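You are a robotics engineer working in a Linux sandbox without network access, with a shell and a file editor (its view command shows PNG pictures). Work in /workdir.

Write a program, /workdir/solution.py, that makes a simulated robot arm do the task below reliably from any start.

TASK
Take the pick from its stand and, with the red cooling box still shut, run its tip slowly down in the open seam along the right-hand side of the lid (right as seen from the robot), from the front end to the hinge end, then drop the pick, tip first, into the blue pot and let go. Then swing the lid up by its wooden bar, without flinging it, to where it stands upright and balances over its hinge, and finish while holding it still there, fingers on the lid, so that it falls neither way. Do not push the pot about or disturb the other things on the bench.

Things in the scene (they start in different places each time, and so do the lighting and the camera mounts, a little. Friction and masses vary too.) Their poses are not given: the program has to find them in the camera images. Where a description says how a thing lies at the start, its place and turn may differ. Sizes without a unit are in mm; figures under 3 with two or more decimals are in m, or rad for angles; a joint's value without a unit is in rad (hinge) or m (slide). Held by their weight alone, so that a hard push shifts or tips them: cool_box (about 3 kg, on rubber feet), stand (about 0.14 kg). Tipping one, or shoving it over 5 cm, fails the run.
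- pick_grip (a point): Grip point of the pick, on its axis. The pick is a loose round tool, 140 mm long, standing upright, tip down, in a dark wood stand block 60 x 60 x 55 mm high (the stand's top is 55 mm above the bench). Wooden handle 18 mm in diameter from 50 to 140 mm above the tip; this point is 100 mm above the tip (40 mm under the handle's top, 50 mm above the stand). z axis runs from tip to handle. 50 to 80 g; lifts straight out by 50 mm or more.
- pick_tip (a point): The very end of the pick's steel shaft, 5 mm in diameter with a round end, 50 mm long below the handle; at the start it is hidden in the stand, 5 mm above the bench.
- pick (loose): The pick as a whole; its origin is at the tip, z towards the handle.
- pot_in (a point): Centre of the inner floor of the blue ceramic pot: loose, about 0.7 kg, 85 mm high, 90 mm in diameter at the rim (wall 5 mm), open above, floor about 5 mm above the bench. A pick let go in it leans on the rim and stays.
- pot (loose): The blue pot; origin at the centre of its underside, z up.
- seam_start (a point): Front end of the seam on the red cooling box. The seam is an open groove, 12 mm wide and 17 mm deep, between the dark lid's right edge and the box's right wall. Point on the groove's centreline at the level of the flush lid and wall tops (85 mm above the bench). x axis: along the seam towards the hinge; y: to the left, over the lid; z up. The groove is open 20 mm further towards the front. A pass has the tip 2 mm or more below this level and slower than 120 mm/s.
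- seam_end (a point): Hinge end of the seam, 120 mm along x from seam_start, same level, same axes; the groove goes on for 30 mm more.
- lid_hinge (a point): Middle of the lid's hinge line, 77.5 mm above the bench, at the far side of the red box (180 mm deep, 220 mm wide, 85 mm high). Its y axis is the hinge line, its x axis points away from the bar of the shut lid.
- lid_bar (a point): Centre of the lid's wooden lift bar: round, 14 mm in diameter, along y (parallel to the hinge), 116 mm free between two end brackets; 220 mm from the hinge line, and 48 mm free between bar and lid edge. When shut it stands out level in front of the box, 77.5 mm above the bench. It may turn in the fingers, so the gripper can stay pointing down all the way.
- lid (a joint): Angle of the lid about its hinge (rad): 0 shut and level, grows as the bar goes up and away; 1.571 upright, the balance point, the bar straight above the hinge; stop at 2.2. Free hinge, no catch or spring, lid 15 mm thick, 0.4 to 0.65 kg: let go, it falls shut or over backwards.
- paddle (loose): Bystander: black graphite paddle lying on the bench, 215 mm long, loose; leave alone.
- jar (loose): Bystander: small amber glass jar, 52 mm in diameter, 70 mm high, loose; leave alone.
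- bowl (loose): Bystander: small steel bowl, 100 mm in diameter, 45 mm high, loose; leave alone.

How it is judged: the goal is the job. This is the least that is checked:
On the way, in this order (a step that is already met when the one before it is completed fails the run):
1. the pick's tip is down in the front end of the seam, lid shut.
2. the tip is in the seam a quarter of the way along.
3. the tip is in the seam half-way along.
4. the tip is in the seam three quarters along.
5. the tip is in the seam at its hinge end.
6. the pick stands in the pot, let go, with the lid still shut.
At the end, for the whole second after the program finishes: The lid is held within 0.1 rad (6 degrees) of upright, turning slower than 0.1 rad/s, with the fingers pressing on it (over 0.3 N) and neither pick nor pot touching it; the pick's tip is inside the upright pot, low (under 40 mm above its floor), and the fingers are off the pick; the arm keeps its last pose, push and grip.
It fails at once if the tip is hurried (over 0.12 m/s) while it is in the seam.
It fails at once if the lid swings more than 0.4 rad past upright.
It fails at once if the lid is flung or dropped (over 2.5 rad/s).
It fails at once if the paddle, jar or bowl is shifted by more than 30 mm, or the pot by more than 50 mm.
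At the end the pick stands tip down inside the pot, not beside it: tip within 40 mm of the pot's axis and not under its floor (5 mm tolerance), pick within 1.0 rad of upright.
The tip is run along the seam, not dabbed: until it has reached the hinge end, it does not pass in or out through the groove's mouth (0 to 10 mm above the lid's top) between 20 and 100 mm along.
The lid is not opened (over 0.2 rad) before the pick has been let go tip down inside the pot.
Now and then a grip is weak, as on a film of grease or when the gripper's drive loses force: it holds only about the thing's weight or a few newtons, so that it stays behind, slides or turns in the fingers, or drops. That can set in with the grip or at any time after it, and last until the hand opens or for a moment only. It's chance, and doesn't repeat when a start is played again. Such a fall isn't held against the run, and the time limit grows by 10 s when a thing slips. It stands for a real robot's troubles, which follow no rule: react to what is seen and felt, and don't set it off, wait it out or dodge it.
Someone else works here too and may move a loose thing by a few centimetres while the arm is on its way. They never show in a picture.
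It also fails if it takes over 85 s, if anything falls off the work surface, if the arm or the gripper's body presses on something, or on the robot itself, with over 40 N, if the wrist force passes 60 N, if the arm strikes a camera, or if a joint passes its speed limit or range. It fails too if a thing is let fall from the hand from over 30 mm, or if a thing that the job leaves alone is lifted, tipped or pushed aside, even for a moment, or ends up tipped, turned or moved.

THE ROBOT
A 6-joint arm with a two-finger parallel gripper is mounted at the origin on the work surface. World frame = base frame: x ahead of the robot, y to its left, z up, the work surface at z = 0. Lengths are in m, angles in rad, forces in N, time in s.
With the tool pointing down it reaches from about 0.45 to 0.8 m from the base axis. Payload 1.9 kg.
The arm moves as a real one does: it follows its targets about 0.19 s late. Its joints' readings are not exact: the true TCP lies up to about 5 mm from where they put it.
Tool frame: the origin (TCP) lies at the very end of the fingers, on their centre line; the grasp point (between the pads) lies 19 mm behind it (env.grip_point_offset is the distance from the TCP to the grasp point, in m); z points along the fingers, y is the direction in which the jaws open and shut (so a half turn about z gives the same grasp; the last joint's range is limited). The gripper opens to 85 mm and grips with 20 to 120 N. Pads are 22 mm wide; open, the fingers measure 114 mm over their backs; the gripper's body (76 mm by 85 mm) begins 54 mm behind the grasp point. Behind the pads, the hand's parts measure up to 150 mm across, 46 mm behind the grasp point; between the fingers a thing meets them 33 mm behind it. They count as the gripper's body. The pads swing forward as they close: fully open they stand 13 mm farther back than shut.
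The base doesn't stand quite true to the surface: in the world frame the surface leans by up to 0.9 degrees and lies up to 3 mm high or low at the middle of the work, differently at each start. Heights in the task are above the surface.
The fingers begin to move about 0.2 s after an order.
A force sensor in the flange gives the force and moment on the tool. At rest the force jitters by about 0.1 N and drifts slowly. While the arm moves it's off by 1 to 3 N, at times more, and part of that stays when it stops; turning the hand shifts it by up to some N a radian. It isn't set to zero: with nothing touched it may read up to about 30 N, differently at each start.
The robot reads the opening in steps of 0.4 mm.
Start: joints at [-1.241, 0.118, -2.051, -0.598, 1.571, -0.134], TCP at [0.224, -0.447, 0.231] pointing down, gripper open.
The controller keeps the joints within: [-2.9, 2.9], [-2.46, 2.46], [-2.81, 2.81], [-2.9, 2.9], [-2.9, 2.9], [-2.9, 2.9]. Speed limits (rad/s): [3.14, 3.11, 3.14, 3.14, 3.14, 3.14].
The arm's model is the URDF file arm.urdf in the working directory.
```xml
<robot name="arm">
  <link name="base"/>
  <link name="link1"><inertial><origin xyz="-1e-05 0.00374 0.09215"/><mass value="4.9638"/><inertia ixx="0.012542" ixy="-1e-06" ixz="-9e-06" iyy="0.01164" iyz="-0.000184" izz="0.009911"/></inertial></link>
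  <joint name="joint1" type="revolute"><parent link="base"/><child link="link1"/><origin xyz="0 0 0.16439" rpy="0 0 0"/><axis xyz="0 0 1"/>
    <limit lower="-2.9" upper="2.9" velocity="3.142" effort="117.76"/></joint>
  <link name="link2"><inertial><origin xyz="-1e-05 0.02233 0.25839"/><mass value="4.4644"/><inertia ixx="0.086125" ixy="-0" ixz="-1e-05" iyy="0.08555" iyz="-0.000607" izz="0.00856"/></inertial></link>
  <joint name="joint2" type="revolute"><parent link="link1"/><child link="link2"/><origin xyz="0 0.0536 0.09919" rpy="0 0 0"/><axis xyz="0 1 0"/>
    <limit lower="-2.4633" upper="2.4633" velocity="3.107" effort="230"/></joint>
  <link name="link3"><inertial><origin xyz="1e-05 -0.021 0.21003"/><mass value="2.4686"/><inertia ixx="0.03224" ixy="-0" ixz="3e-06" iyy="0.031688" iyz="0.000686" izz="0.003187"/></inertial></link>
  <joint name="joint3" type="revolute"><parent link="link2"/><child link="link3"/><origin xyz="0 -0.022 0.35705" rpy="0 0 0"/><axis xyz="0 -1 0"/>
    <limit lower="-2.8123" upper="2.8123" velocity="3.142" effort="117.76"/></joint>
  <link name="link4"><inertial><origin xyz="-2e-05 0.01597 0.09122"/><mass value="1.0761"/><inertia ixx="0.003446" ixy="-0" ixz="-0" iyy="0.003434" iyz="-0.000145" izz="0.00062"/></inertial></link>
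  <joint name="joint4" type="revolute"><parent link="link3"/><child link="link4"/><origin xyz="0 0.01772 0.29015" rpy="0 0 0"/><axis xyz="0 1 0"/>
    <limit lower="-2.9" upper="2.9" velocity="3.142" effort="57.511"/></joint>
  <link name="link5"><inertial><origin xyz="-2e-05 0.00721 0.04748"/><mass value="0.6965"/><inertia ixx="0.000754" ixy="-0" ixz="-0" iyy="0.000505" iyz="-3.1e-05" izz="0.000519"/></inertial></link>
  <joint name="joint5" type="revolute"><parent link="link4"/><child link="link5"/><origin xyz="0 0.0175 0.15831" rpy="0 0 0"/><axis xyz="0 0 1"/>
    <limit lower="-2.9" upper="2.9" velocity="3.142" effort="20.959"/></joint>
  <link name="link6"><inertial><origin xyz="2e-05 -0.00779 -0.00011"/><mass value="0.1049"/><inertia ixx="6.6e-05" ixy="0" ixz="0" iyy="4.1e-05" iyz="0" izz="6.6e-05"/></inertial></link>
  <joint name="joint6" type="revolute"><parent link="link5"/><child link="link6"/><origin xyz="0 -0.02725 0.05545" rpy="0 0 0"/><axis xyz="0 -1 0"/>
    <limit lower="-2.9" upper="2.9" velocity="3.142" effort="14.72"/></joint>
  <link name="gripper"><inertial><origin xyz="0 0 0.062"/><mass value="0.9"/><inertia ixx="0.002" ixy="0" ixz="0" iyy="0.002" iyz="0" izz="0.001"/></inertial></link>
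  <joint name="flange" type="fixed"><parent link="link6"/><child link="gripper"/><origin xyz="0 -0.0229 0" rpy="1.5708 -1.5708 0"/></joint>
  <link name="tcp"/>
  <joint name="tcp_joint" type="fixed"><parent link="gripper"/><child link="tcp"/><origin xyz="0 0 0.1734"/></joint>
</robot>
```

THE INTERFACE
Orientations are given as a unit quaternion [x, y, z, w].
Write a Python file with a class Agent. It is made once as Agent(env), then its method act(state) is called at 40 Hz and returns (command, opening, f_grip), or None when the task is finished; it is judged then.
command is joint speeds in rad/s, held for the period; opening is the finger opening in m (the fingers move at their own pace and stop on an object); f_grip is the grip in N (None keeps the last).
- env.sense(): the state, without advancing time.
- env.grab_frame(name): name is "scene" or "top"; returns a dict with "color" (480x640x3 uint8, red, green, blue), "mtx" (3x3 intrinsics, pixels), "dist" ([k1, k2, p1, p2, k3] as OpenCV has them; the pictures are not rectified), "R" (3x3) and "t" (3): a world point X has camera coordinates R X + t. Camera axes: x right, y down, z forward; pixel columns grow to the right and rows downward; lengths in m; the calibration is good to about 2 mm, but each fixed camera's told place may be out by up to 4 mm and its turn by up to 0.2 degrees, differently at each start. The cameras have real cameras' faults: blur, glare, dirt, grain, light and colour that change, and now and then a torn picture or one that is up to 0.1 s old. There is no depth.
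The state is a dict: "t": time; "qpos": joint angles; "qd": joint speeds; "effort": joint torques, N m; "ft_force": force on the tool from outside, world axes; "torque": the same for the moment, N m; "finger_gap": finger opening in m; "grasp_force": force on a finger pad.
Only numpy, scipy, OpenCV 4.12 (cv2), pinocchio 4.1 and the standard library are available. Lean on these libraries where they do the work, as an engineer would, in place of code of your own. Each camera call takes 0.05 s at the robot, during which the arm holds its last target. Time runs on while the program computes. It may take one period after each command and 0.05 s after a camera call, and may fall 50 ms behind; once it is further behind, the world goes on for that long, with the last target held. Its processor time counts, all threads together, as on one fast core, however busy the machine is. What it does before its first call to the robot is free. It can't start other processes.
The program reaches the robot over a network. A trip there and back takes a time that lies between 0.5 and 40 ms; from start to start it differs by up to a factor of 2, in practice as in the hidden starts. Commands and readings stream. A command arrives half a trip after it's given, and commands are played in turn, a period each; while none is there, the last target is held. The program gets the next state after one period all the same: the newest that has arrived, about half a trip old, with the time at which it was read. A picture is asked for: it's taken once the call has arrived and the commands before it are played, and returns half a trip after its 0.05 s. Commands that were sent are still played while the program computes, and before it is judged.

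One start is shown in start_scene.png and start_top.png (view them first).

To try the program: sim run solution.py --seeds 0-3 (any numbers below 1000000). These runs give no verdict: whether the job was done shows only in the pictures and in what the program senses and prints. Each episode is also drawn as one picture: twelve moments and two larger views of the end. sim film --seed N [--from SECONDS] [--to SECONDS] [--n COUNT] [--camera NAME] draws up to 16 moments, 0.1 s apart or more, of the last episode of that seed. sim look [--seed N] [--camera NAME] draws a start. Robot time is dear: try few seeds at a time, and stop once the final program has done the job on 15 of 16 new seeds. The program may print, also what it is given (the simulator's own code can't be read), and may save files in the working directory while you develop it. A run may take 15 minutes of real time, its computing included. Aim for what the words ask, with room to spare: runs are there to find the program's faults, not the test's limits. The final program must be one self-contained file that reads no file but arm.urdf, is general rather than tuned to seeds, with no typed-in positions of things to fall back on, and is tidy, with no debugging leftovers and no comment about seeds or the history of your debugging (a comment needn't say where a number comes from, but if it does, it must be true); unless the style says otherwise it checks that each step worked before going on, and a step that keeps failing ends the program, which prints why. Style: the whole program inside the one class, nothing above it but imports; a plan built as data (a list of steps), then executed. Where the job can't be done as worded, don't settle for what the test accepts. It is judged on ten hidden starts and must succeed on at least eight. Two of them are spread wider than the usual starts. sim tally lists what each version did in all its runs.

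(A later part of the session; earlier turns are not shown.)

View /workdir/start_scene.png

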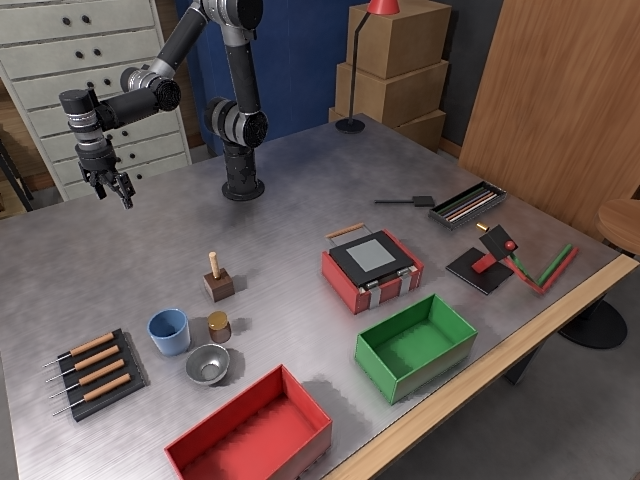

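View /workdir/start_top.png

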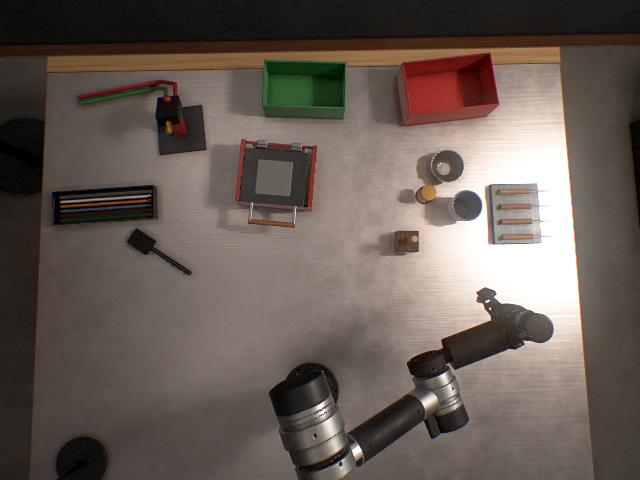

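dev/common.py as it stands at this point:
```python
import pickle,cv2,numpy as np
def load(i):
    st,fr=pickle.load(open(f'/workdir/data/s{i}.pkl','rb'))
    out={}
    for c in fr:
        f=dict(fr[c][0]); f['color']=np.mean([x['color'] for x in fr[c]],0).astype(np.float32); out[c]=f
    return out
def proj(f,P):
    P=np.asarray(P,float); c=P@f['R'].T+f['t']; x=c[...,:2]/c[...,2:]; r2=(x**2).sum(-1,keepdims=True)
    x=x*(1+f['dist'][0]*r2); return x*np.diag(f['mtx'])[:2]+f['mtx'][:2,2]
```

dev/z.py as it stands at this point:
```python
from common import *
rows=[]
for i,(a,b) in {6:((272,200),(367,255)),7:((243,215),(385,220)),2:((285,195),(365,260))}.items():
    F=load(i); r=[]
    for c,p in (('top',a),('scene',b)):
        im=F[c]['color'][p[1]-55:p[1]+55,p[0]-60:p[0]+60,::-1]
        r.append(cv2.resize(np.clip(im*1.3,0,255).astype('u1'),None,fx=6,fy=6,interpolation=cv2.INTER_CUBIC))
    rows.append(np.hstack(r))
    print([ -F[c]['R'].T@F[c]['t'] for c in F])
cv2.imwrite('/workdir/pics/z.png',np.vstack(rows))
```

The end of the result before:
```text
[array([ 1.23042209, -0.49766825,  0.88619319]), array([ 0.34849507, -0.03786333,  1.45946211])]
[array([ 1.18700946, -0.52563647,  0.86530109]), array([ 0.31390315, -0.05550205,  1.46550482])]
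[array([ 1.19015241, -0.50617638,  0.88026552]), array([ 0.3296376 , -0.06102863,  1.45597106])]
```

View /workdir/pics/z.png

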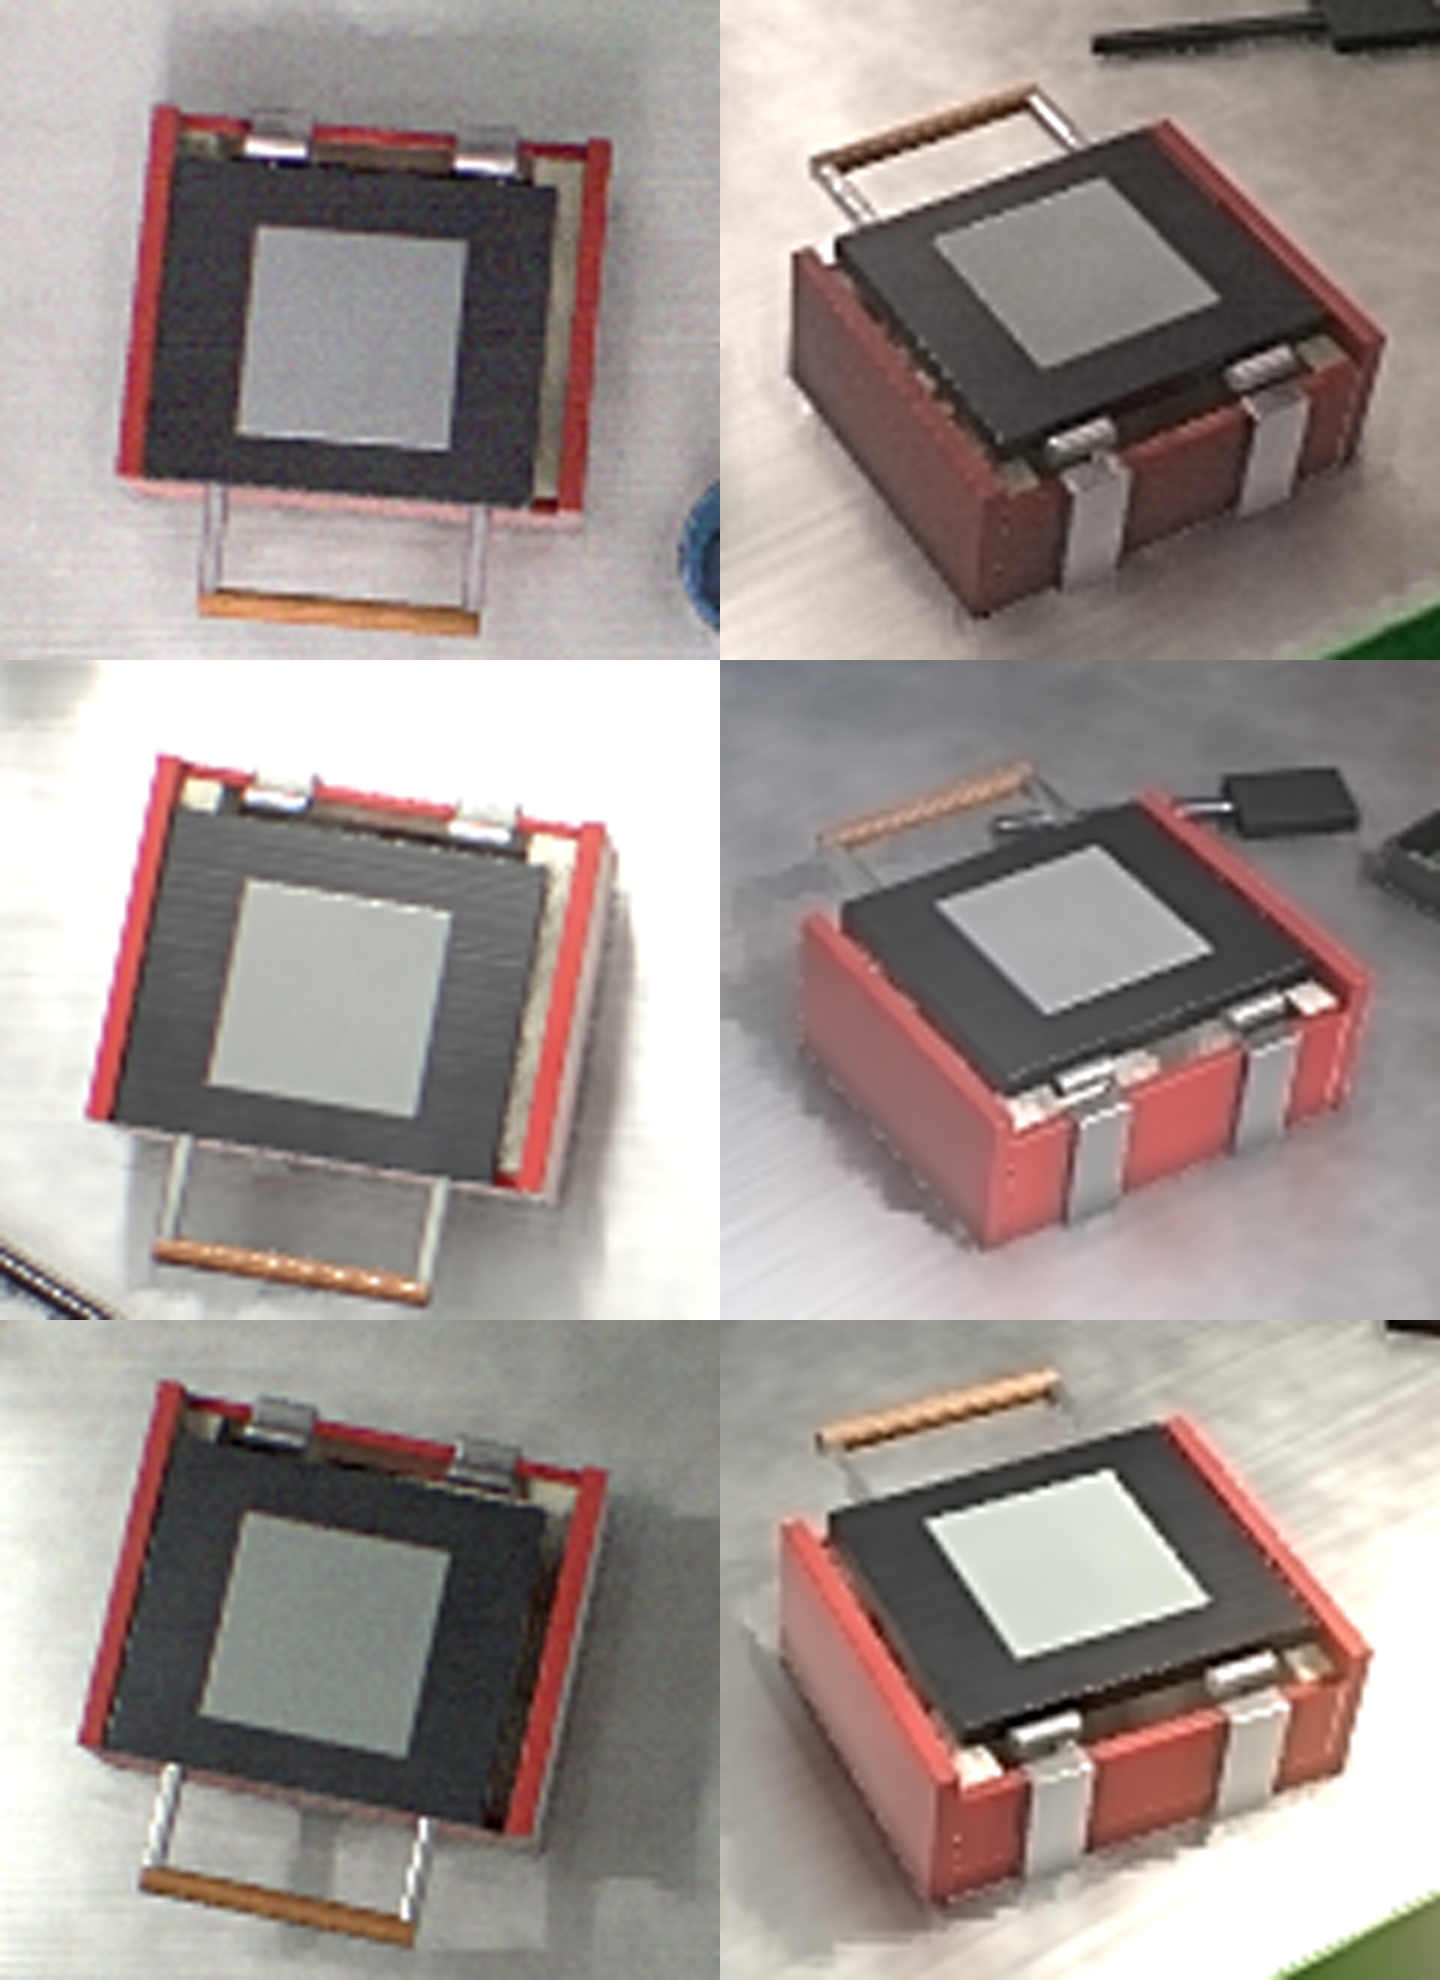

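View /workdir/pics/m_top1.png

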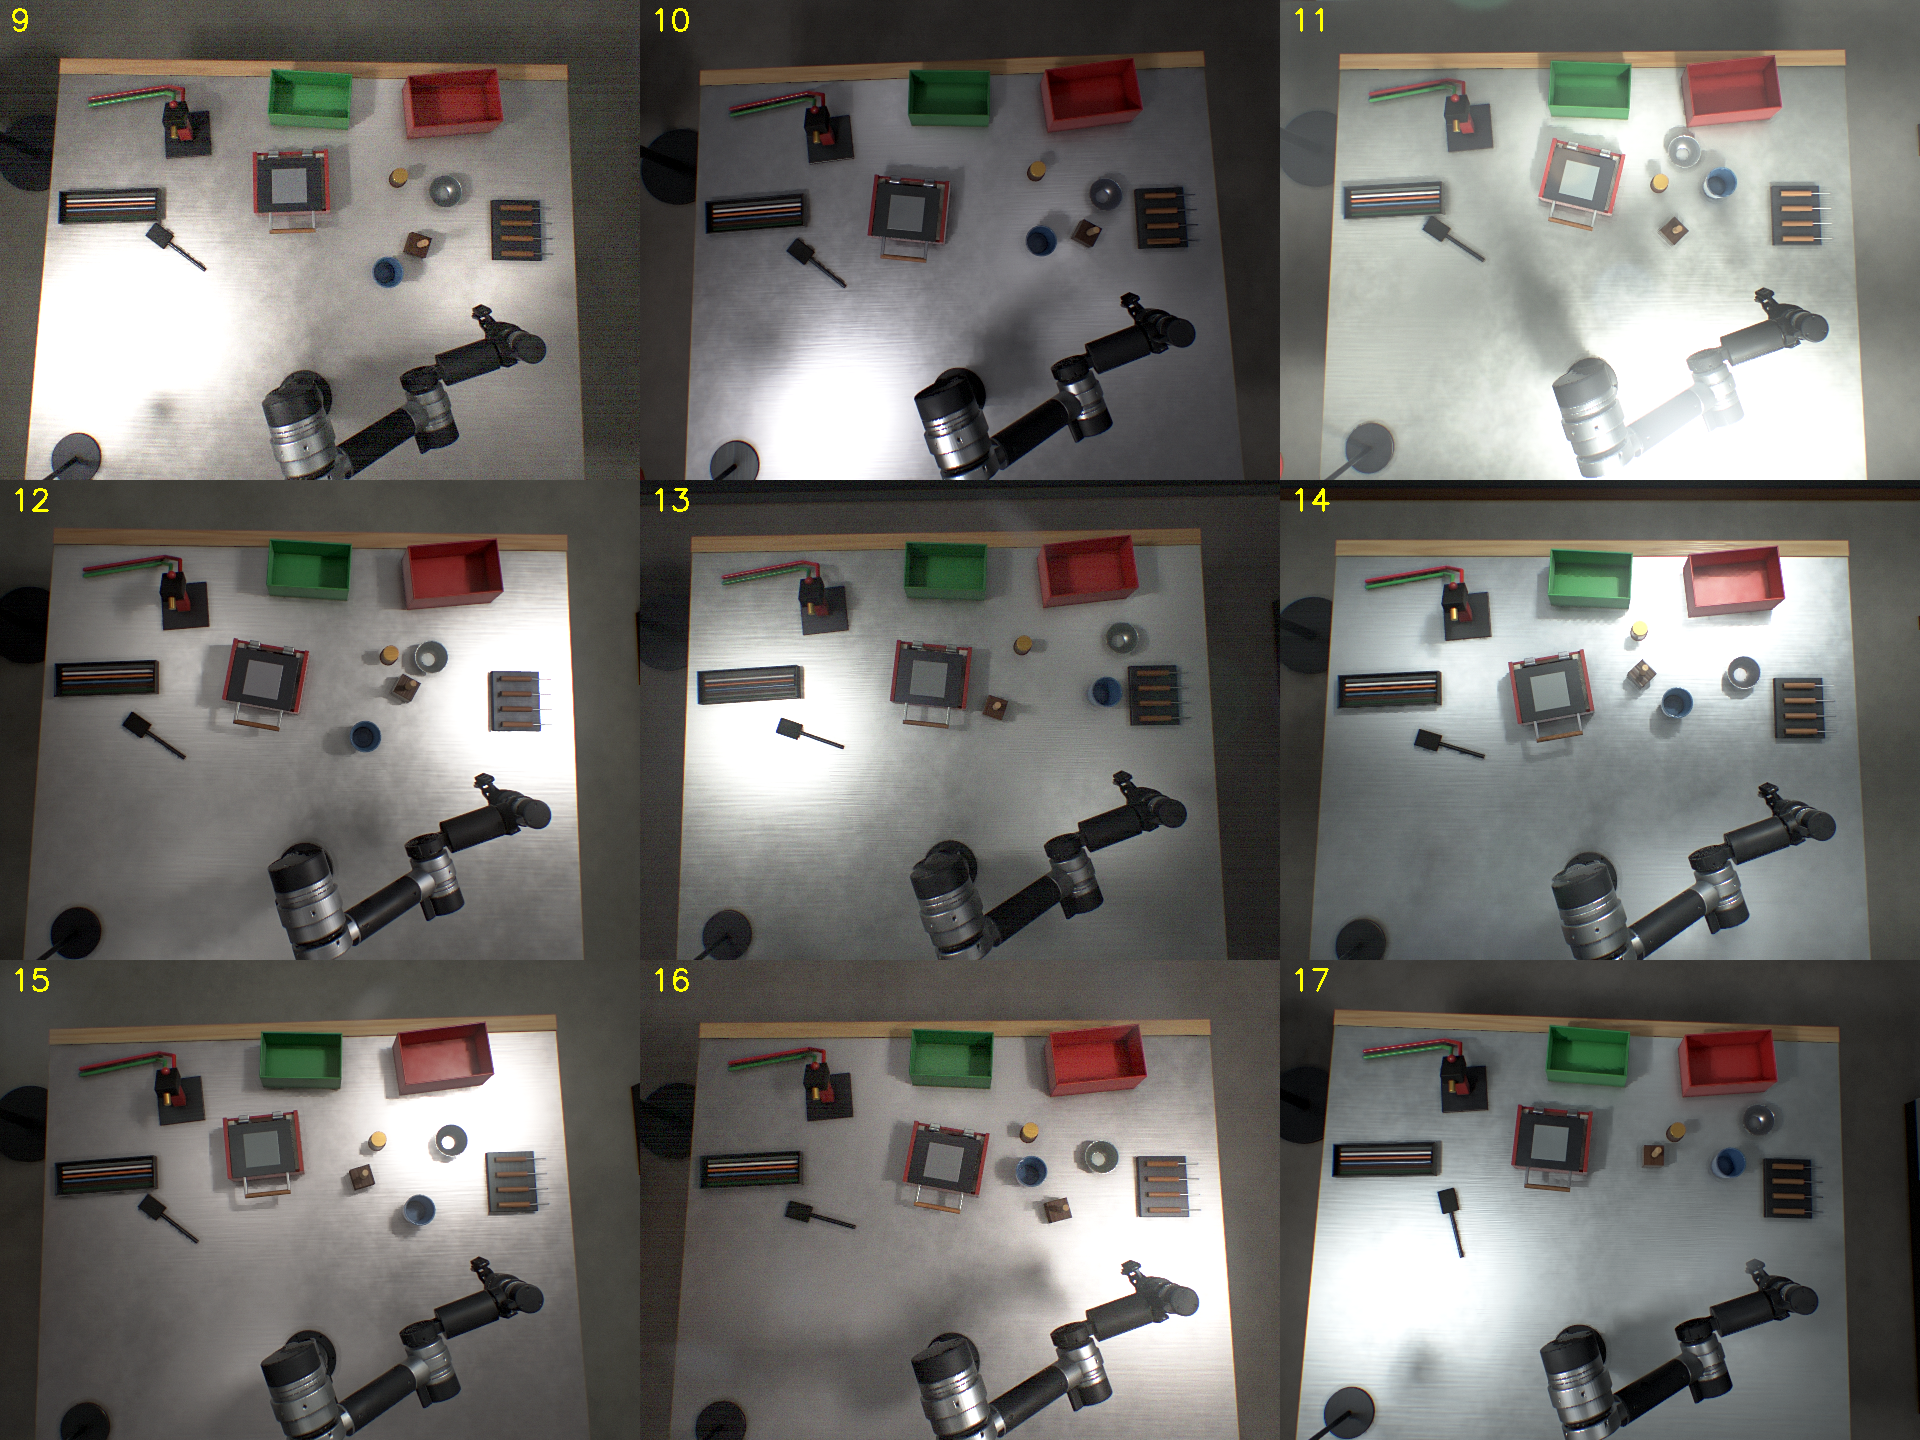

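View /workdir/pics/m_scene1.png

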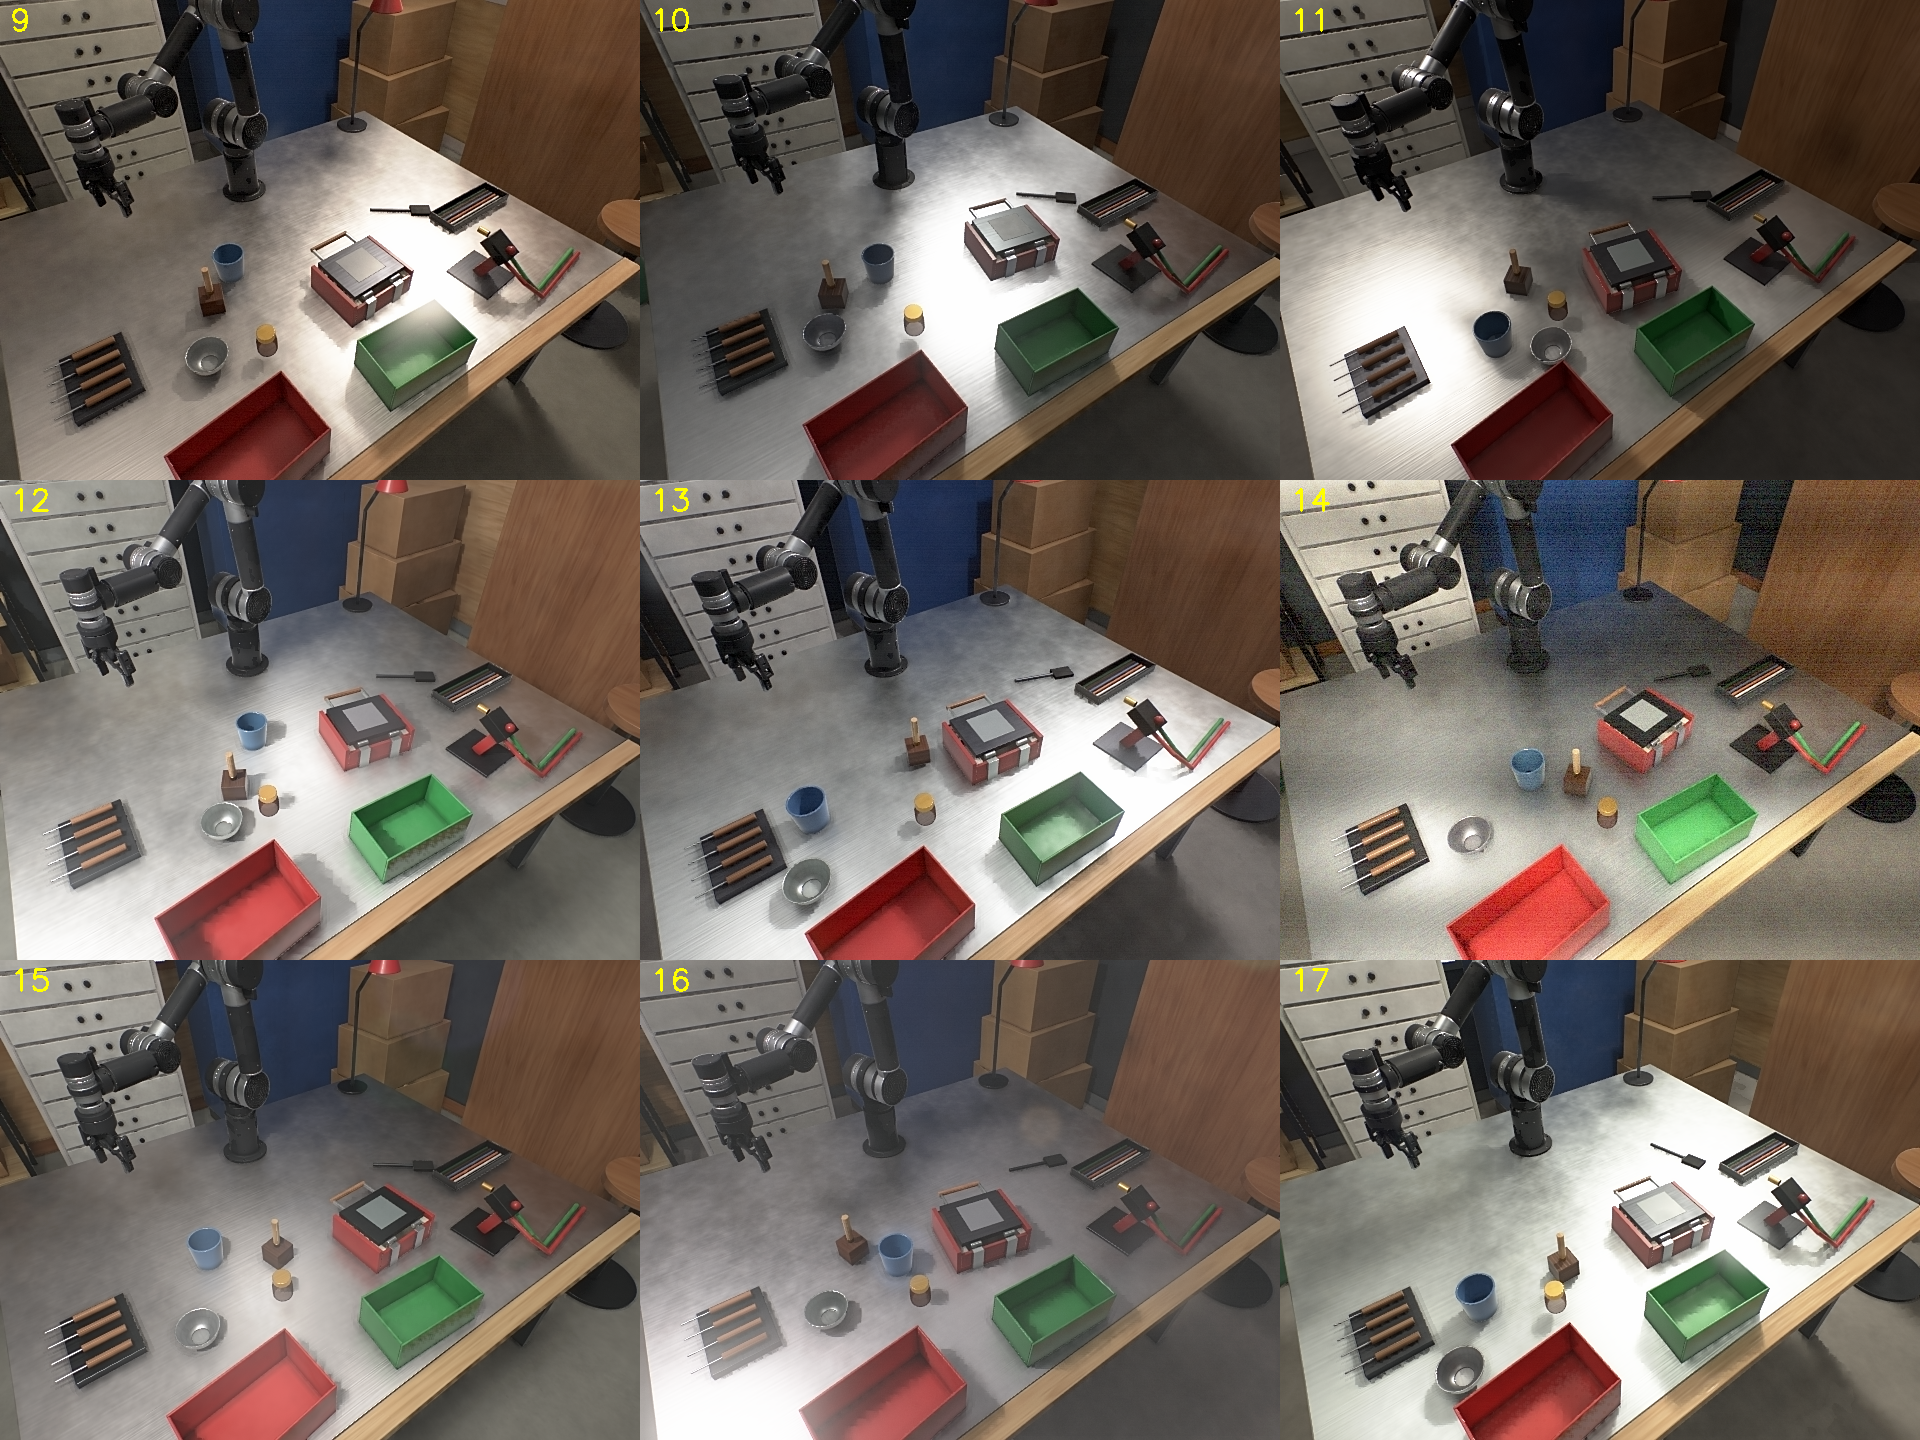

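```bash
cd /workdir/dev; cat >> common.py <<'E'
def rect(f,img,pose,z,xs,ys):
    X,Y=np.meshgrid(xs,ys,indexing='ij'); c,s=np.cos(pose[2]),np.sin(pose[2])
    uv=proj(f,np.stack([pose[0]+c*X-s*Y,pose[1]+s*X+c*Y,0*X+z],-1)).astype('f4')
    return cv2.remap(img,uv[...,0],uv[...,1],cv2.INTER_LINEAR)
E
cat > b.py <<'E'
from common import *
from scipy.optimize import minimize
from scipy.ndimage import map_coordinates as mc
poses={};A={'top':[],'scene':[]}
for i in range(20):
    F=load(i);f=F['top'];im=f['color']
    red=(im[...,0]-im[...,1:].mean(-1))/(im.sum(-1)+30); red=red.astype('f4')
    best=(-1,)
    for yaw in np.arange(-.6,.61,.04):
        xs=np.arange(-.3,.3,.004);ys=np.arange(-.4,.4,.004)
        M=rect(f,red,(.6,.05,yaw),.085,xs,ys)
        X,Y=np.meshgrid(np.arange(-26,27)*.004,np.arange(-31,32)*.004,indexing='ij')
        T=((abs(X)<.09)&(abs(Y)>.098)&(abs(Y)<.11)).astype('f4')
        r=cv2.matchTemplate(M,T,cv2.TM_CCOEFF_NORMED);a,b=np.unravel_index(r.argmax(),r.shape)
        if r.max()>best[0]:
            u,v=xs[a+26],ys[b+31];c,s=np.cos(yaw),np.sin(yaw);best=(r.max(),.6+c*u-s*v,.05+s*u+c*v,yaw)
    xs=np.arange(-.11,.11,.002);ys=np.arange(-.13,.13,.002);X,Y=np.meshgrid(xs,ys,indexing='ij')
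    T=cv2.GaussianBlur(((abs(X)<.09)&(abs(Y)>.098)&(abs(Y)<.11)).astype('f4'),(0,0),1)
    r=minimize(lambda p:-np.corrcoef(rect(f,red,p*[.01,.01,.1],.085,xs,ys).ravel(),T.ravel())[0,1],np.array(best[1:])/[.01,.01,.1],method='Nelder-Mead',options=dict(initial_simplex=np.array(best[1:])/[.01,.01,.1]+np.vstack([np.zeros(3),np.eye(3)*.3])))
    p=r.x*[.01,.01,.1];print(i,p.round(4),round(best[0],2),-r.fun);poses[i]=p
    for c in A: A[c].append(rect(F[c],F[c]['color'],p,.085,np.arange(.12,-.18,-.0004),np.arange(.14,-.14,-.0004)))
pickle.dump(poses,open('poses.pkl','wb'))
o=[]
for c in A:
    m=np.clip(np.mean(A[c],0)*1.3,0,255).astype('u1')[...,::-1].copy()
    for k in range(0,750,25): m[k,:8 if (k-300)%125 else 20]=(0,255,0)
    for k in range(0,700,25): m[:8 if (k-350)%125 else 20,k]=(0,255,0)
    o.append(m)
cv2.imwrite('../pics/z.png',np.hstack(o))
m=np.mean(A['top'],0)
print('y prof');
for k in list(range(60,130,3))+list(range(555,645,3)): print(round(140-k*.4,1),m[200:400,k].mean(0).round())
E
python b.py
cat > z.py <<'E'
from common import *
o=[]
for i in range(12):
    F=load(i); r=[]
    for c,(u0,v0) in (('top',(320,140)),('scene',(130,215))):
        im=F[c]['color'][v0:v0+140,u0:u0+180,::-1]
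        r.append(cv2.resize(np.clip(im*1.2,0,255).astype('u1'),None,fx=2.5,fy=2.5,interpolation=cv2.INTER_CUBIC))
    o.append(np.hstack(r))
cv2.imwrite('/workdir/pics/z2.png',np.vstack([np.hstack(o[k:k+2]) for k in range(0,12,2)]))
E
python z.py
```

View /workdir/pics/z.png

View /workdir/pics/z2.png

```text
0 [ 0.6154  0.0174 -0.2467] 0.81 0.8494512765510308
1 [0.6109 0.1105 0.2259] 0.81 0.8534305272882642
2 [ 0.5839  0.088  -0.2061] 0.79 0.8253548155971432
3 [ 0.4941  0.2095 -0.2065] 0.72 0.7850531284469829
4 [ 0.5993  0.0646 -0.2118] 0.79 0.8449339037403081
5 [ 0.6361  0.1284 -0.2547] 0.8 0.8369865281186865
6 [ 0.5825  0.0807 -0.0607] 0.82 0.8573831100962362
7 [ 0.5242  0.1995 -0.1389] 0.82 0.8983827668920219
8 [0.5517 0.168  0.141 ] 0.81 0.8640226727066708
9 [0.6294 0.0539 0.0527] 0.77 0.8306752178180207
10 [ 0.5414  0.1292 -0.1283] 0.81 0.8644250872828386
11 [ 0.6089  0.0215 -0.2337] 0.82 0.8802577370317997
12 [ 0.5576  0.1249 -0.1631] 0.77 0.8450506730928493
13 [ 0.5706  0.0504 -0.1209] 0.83 0.8459570560560722
14 [0.5527 0.116  0.1816] 0.83 0.8756466542693857
15 [0.6202 0.117  0.0812] 0.82 0.8445288162070038
16 [ 0.5755  0.0109 -0.1797] 0.83 0.8725493292350096
17 [ 0.6143  0.0989 -0.0699] 0.79 0.8309606825537124
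18 [ 0.5535  0.1121 -0.2079] 0.81 0.8668085033228684
19 [ 0.5015  0.2413 -0.2194] 0.8 0.8548923243537899
y prof
116.0 [131. 133. 132.]
114.8 [130. 133. 132.]
113.6 [130. 133. 132.]
112.4 [132. 132. 132.]
111.2 [133. 127. 128.]
110.0 [131. 112. 117.]
108.8 [127.  89.  99.]
107.6 [125.  69.  81.]
106.4 [126.  59.  68.]
105.2 [129.  57.  61.]
104.0 [130.  57.  58.]
102.8 [131.  59.  57.]
101.6 [129.  60.  58.]
100.4 [124.  60.  58.]
99.2 [114.  57.  56.]
98.0 [96. 51. 51.]
96.8 [77. 47. 47.]
95.6 [64. 48. 47.]
94.4 [58. 51. 51.]
93.2 [56. 55. 54.]
92.0 [55. 57. 57.]
90.8 [55. 57. 58.]
89.6 [56. 57. 58.]
88.4 [56. 57. 59.]
-82.0 [52. 54. 55.]
-83.2 [52. 53. 55.]
-84.4 [53. 53. 54.]
-85.6 [55. 54. 54.]
-86.8 [60. 58. 56.]
-88.0 [66. 63. 59.]
-89.2 [70. 67. 61.]
-90.4 [72. 69. 63.]
-91.6 [74. 70. 64.]
-92.8 [74. 71. 65.]
-94.0 [74. 70. 64.]
-95.2 [74. 68. 62.]
-96.4 [76. 65. 59.]
-97.6 [83. 61. 57.]
-98.8 [96. 58. 54.]
-100.0 [112.  56.  54.]
-101.2 [123.  56.  54.]
-102.4 [128.  56.  54.]
-103.6 [129.  55.  53.]
-104.8 [129.  54.  53.]
-106.0 [128.  54.  52.]
-107.2 [126.  54.  53.]
-108.4 [123.  58.  56.]
-109.6 [122.  69.  67.]
-110.8 [123.  86.  84.]
-112.0 [124. 102. 100.]
-113.2 [122. 110. 108.]
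-114.4 [118. 111. 109.]
-115.6 [114. 110. 108.]
-116.8 [112. 108. 107.]
```

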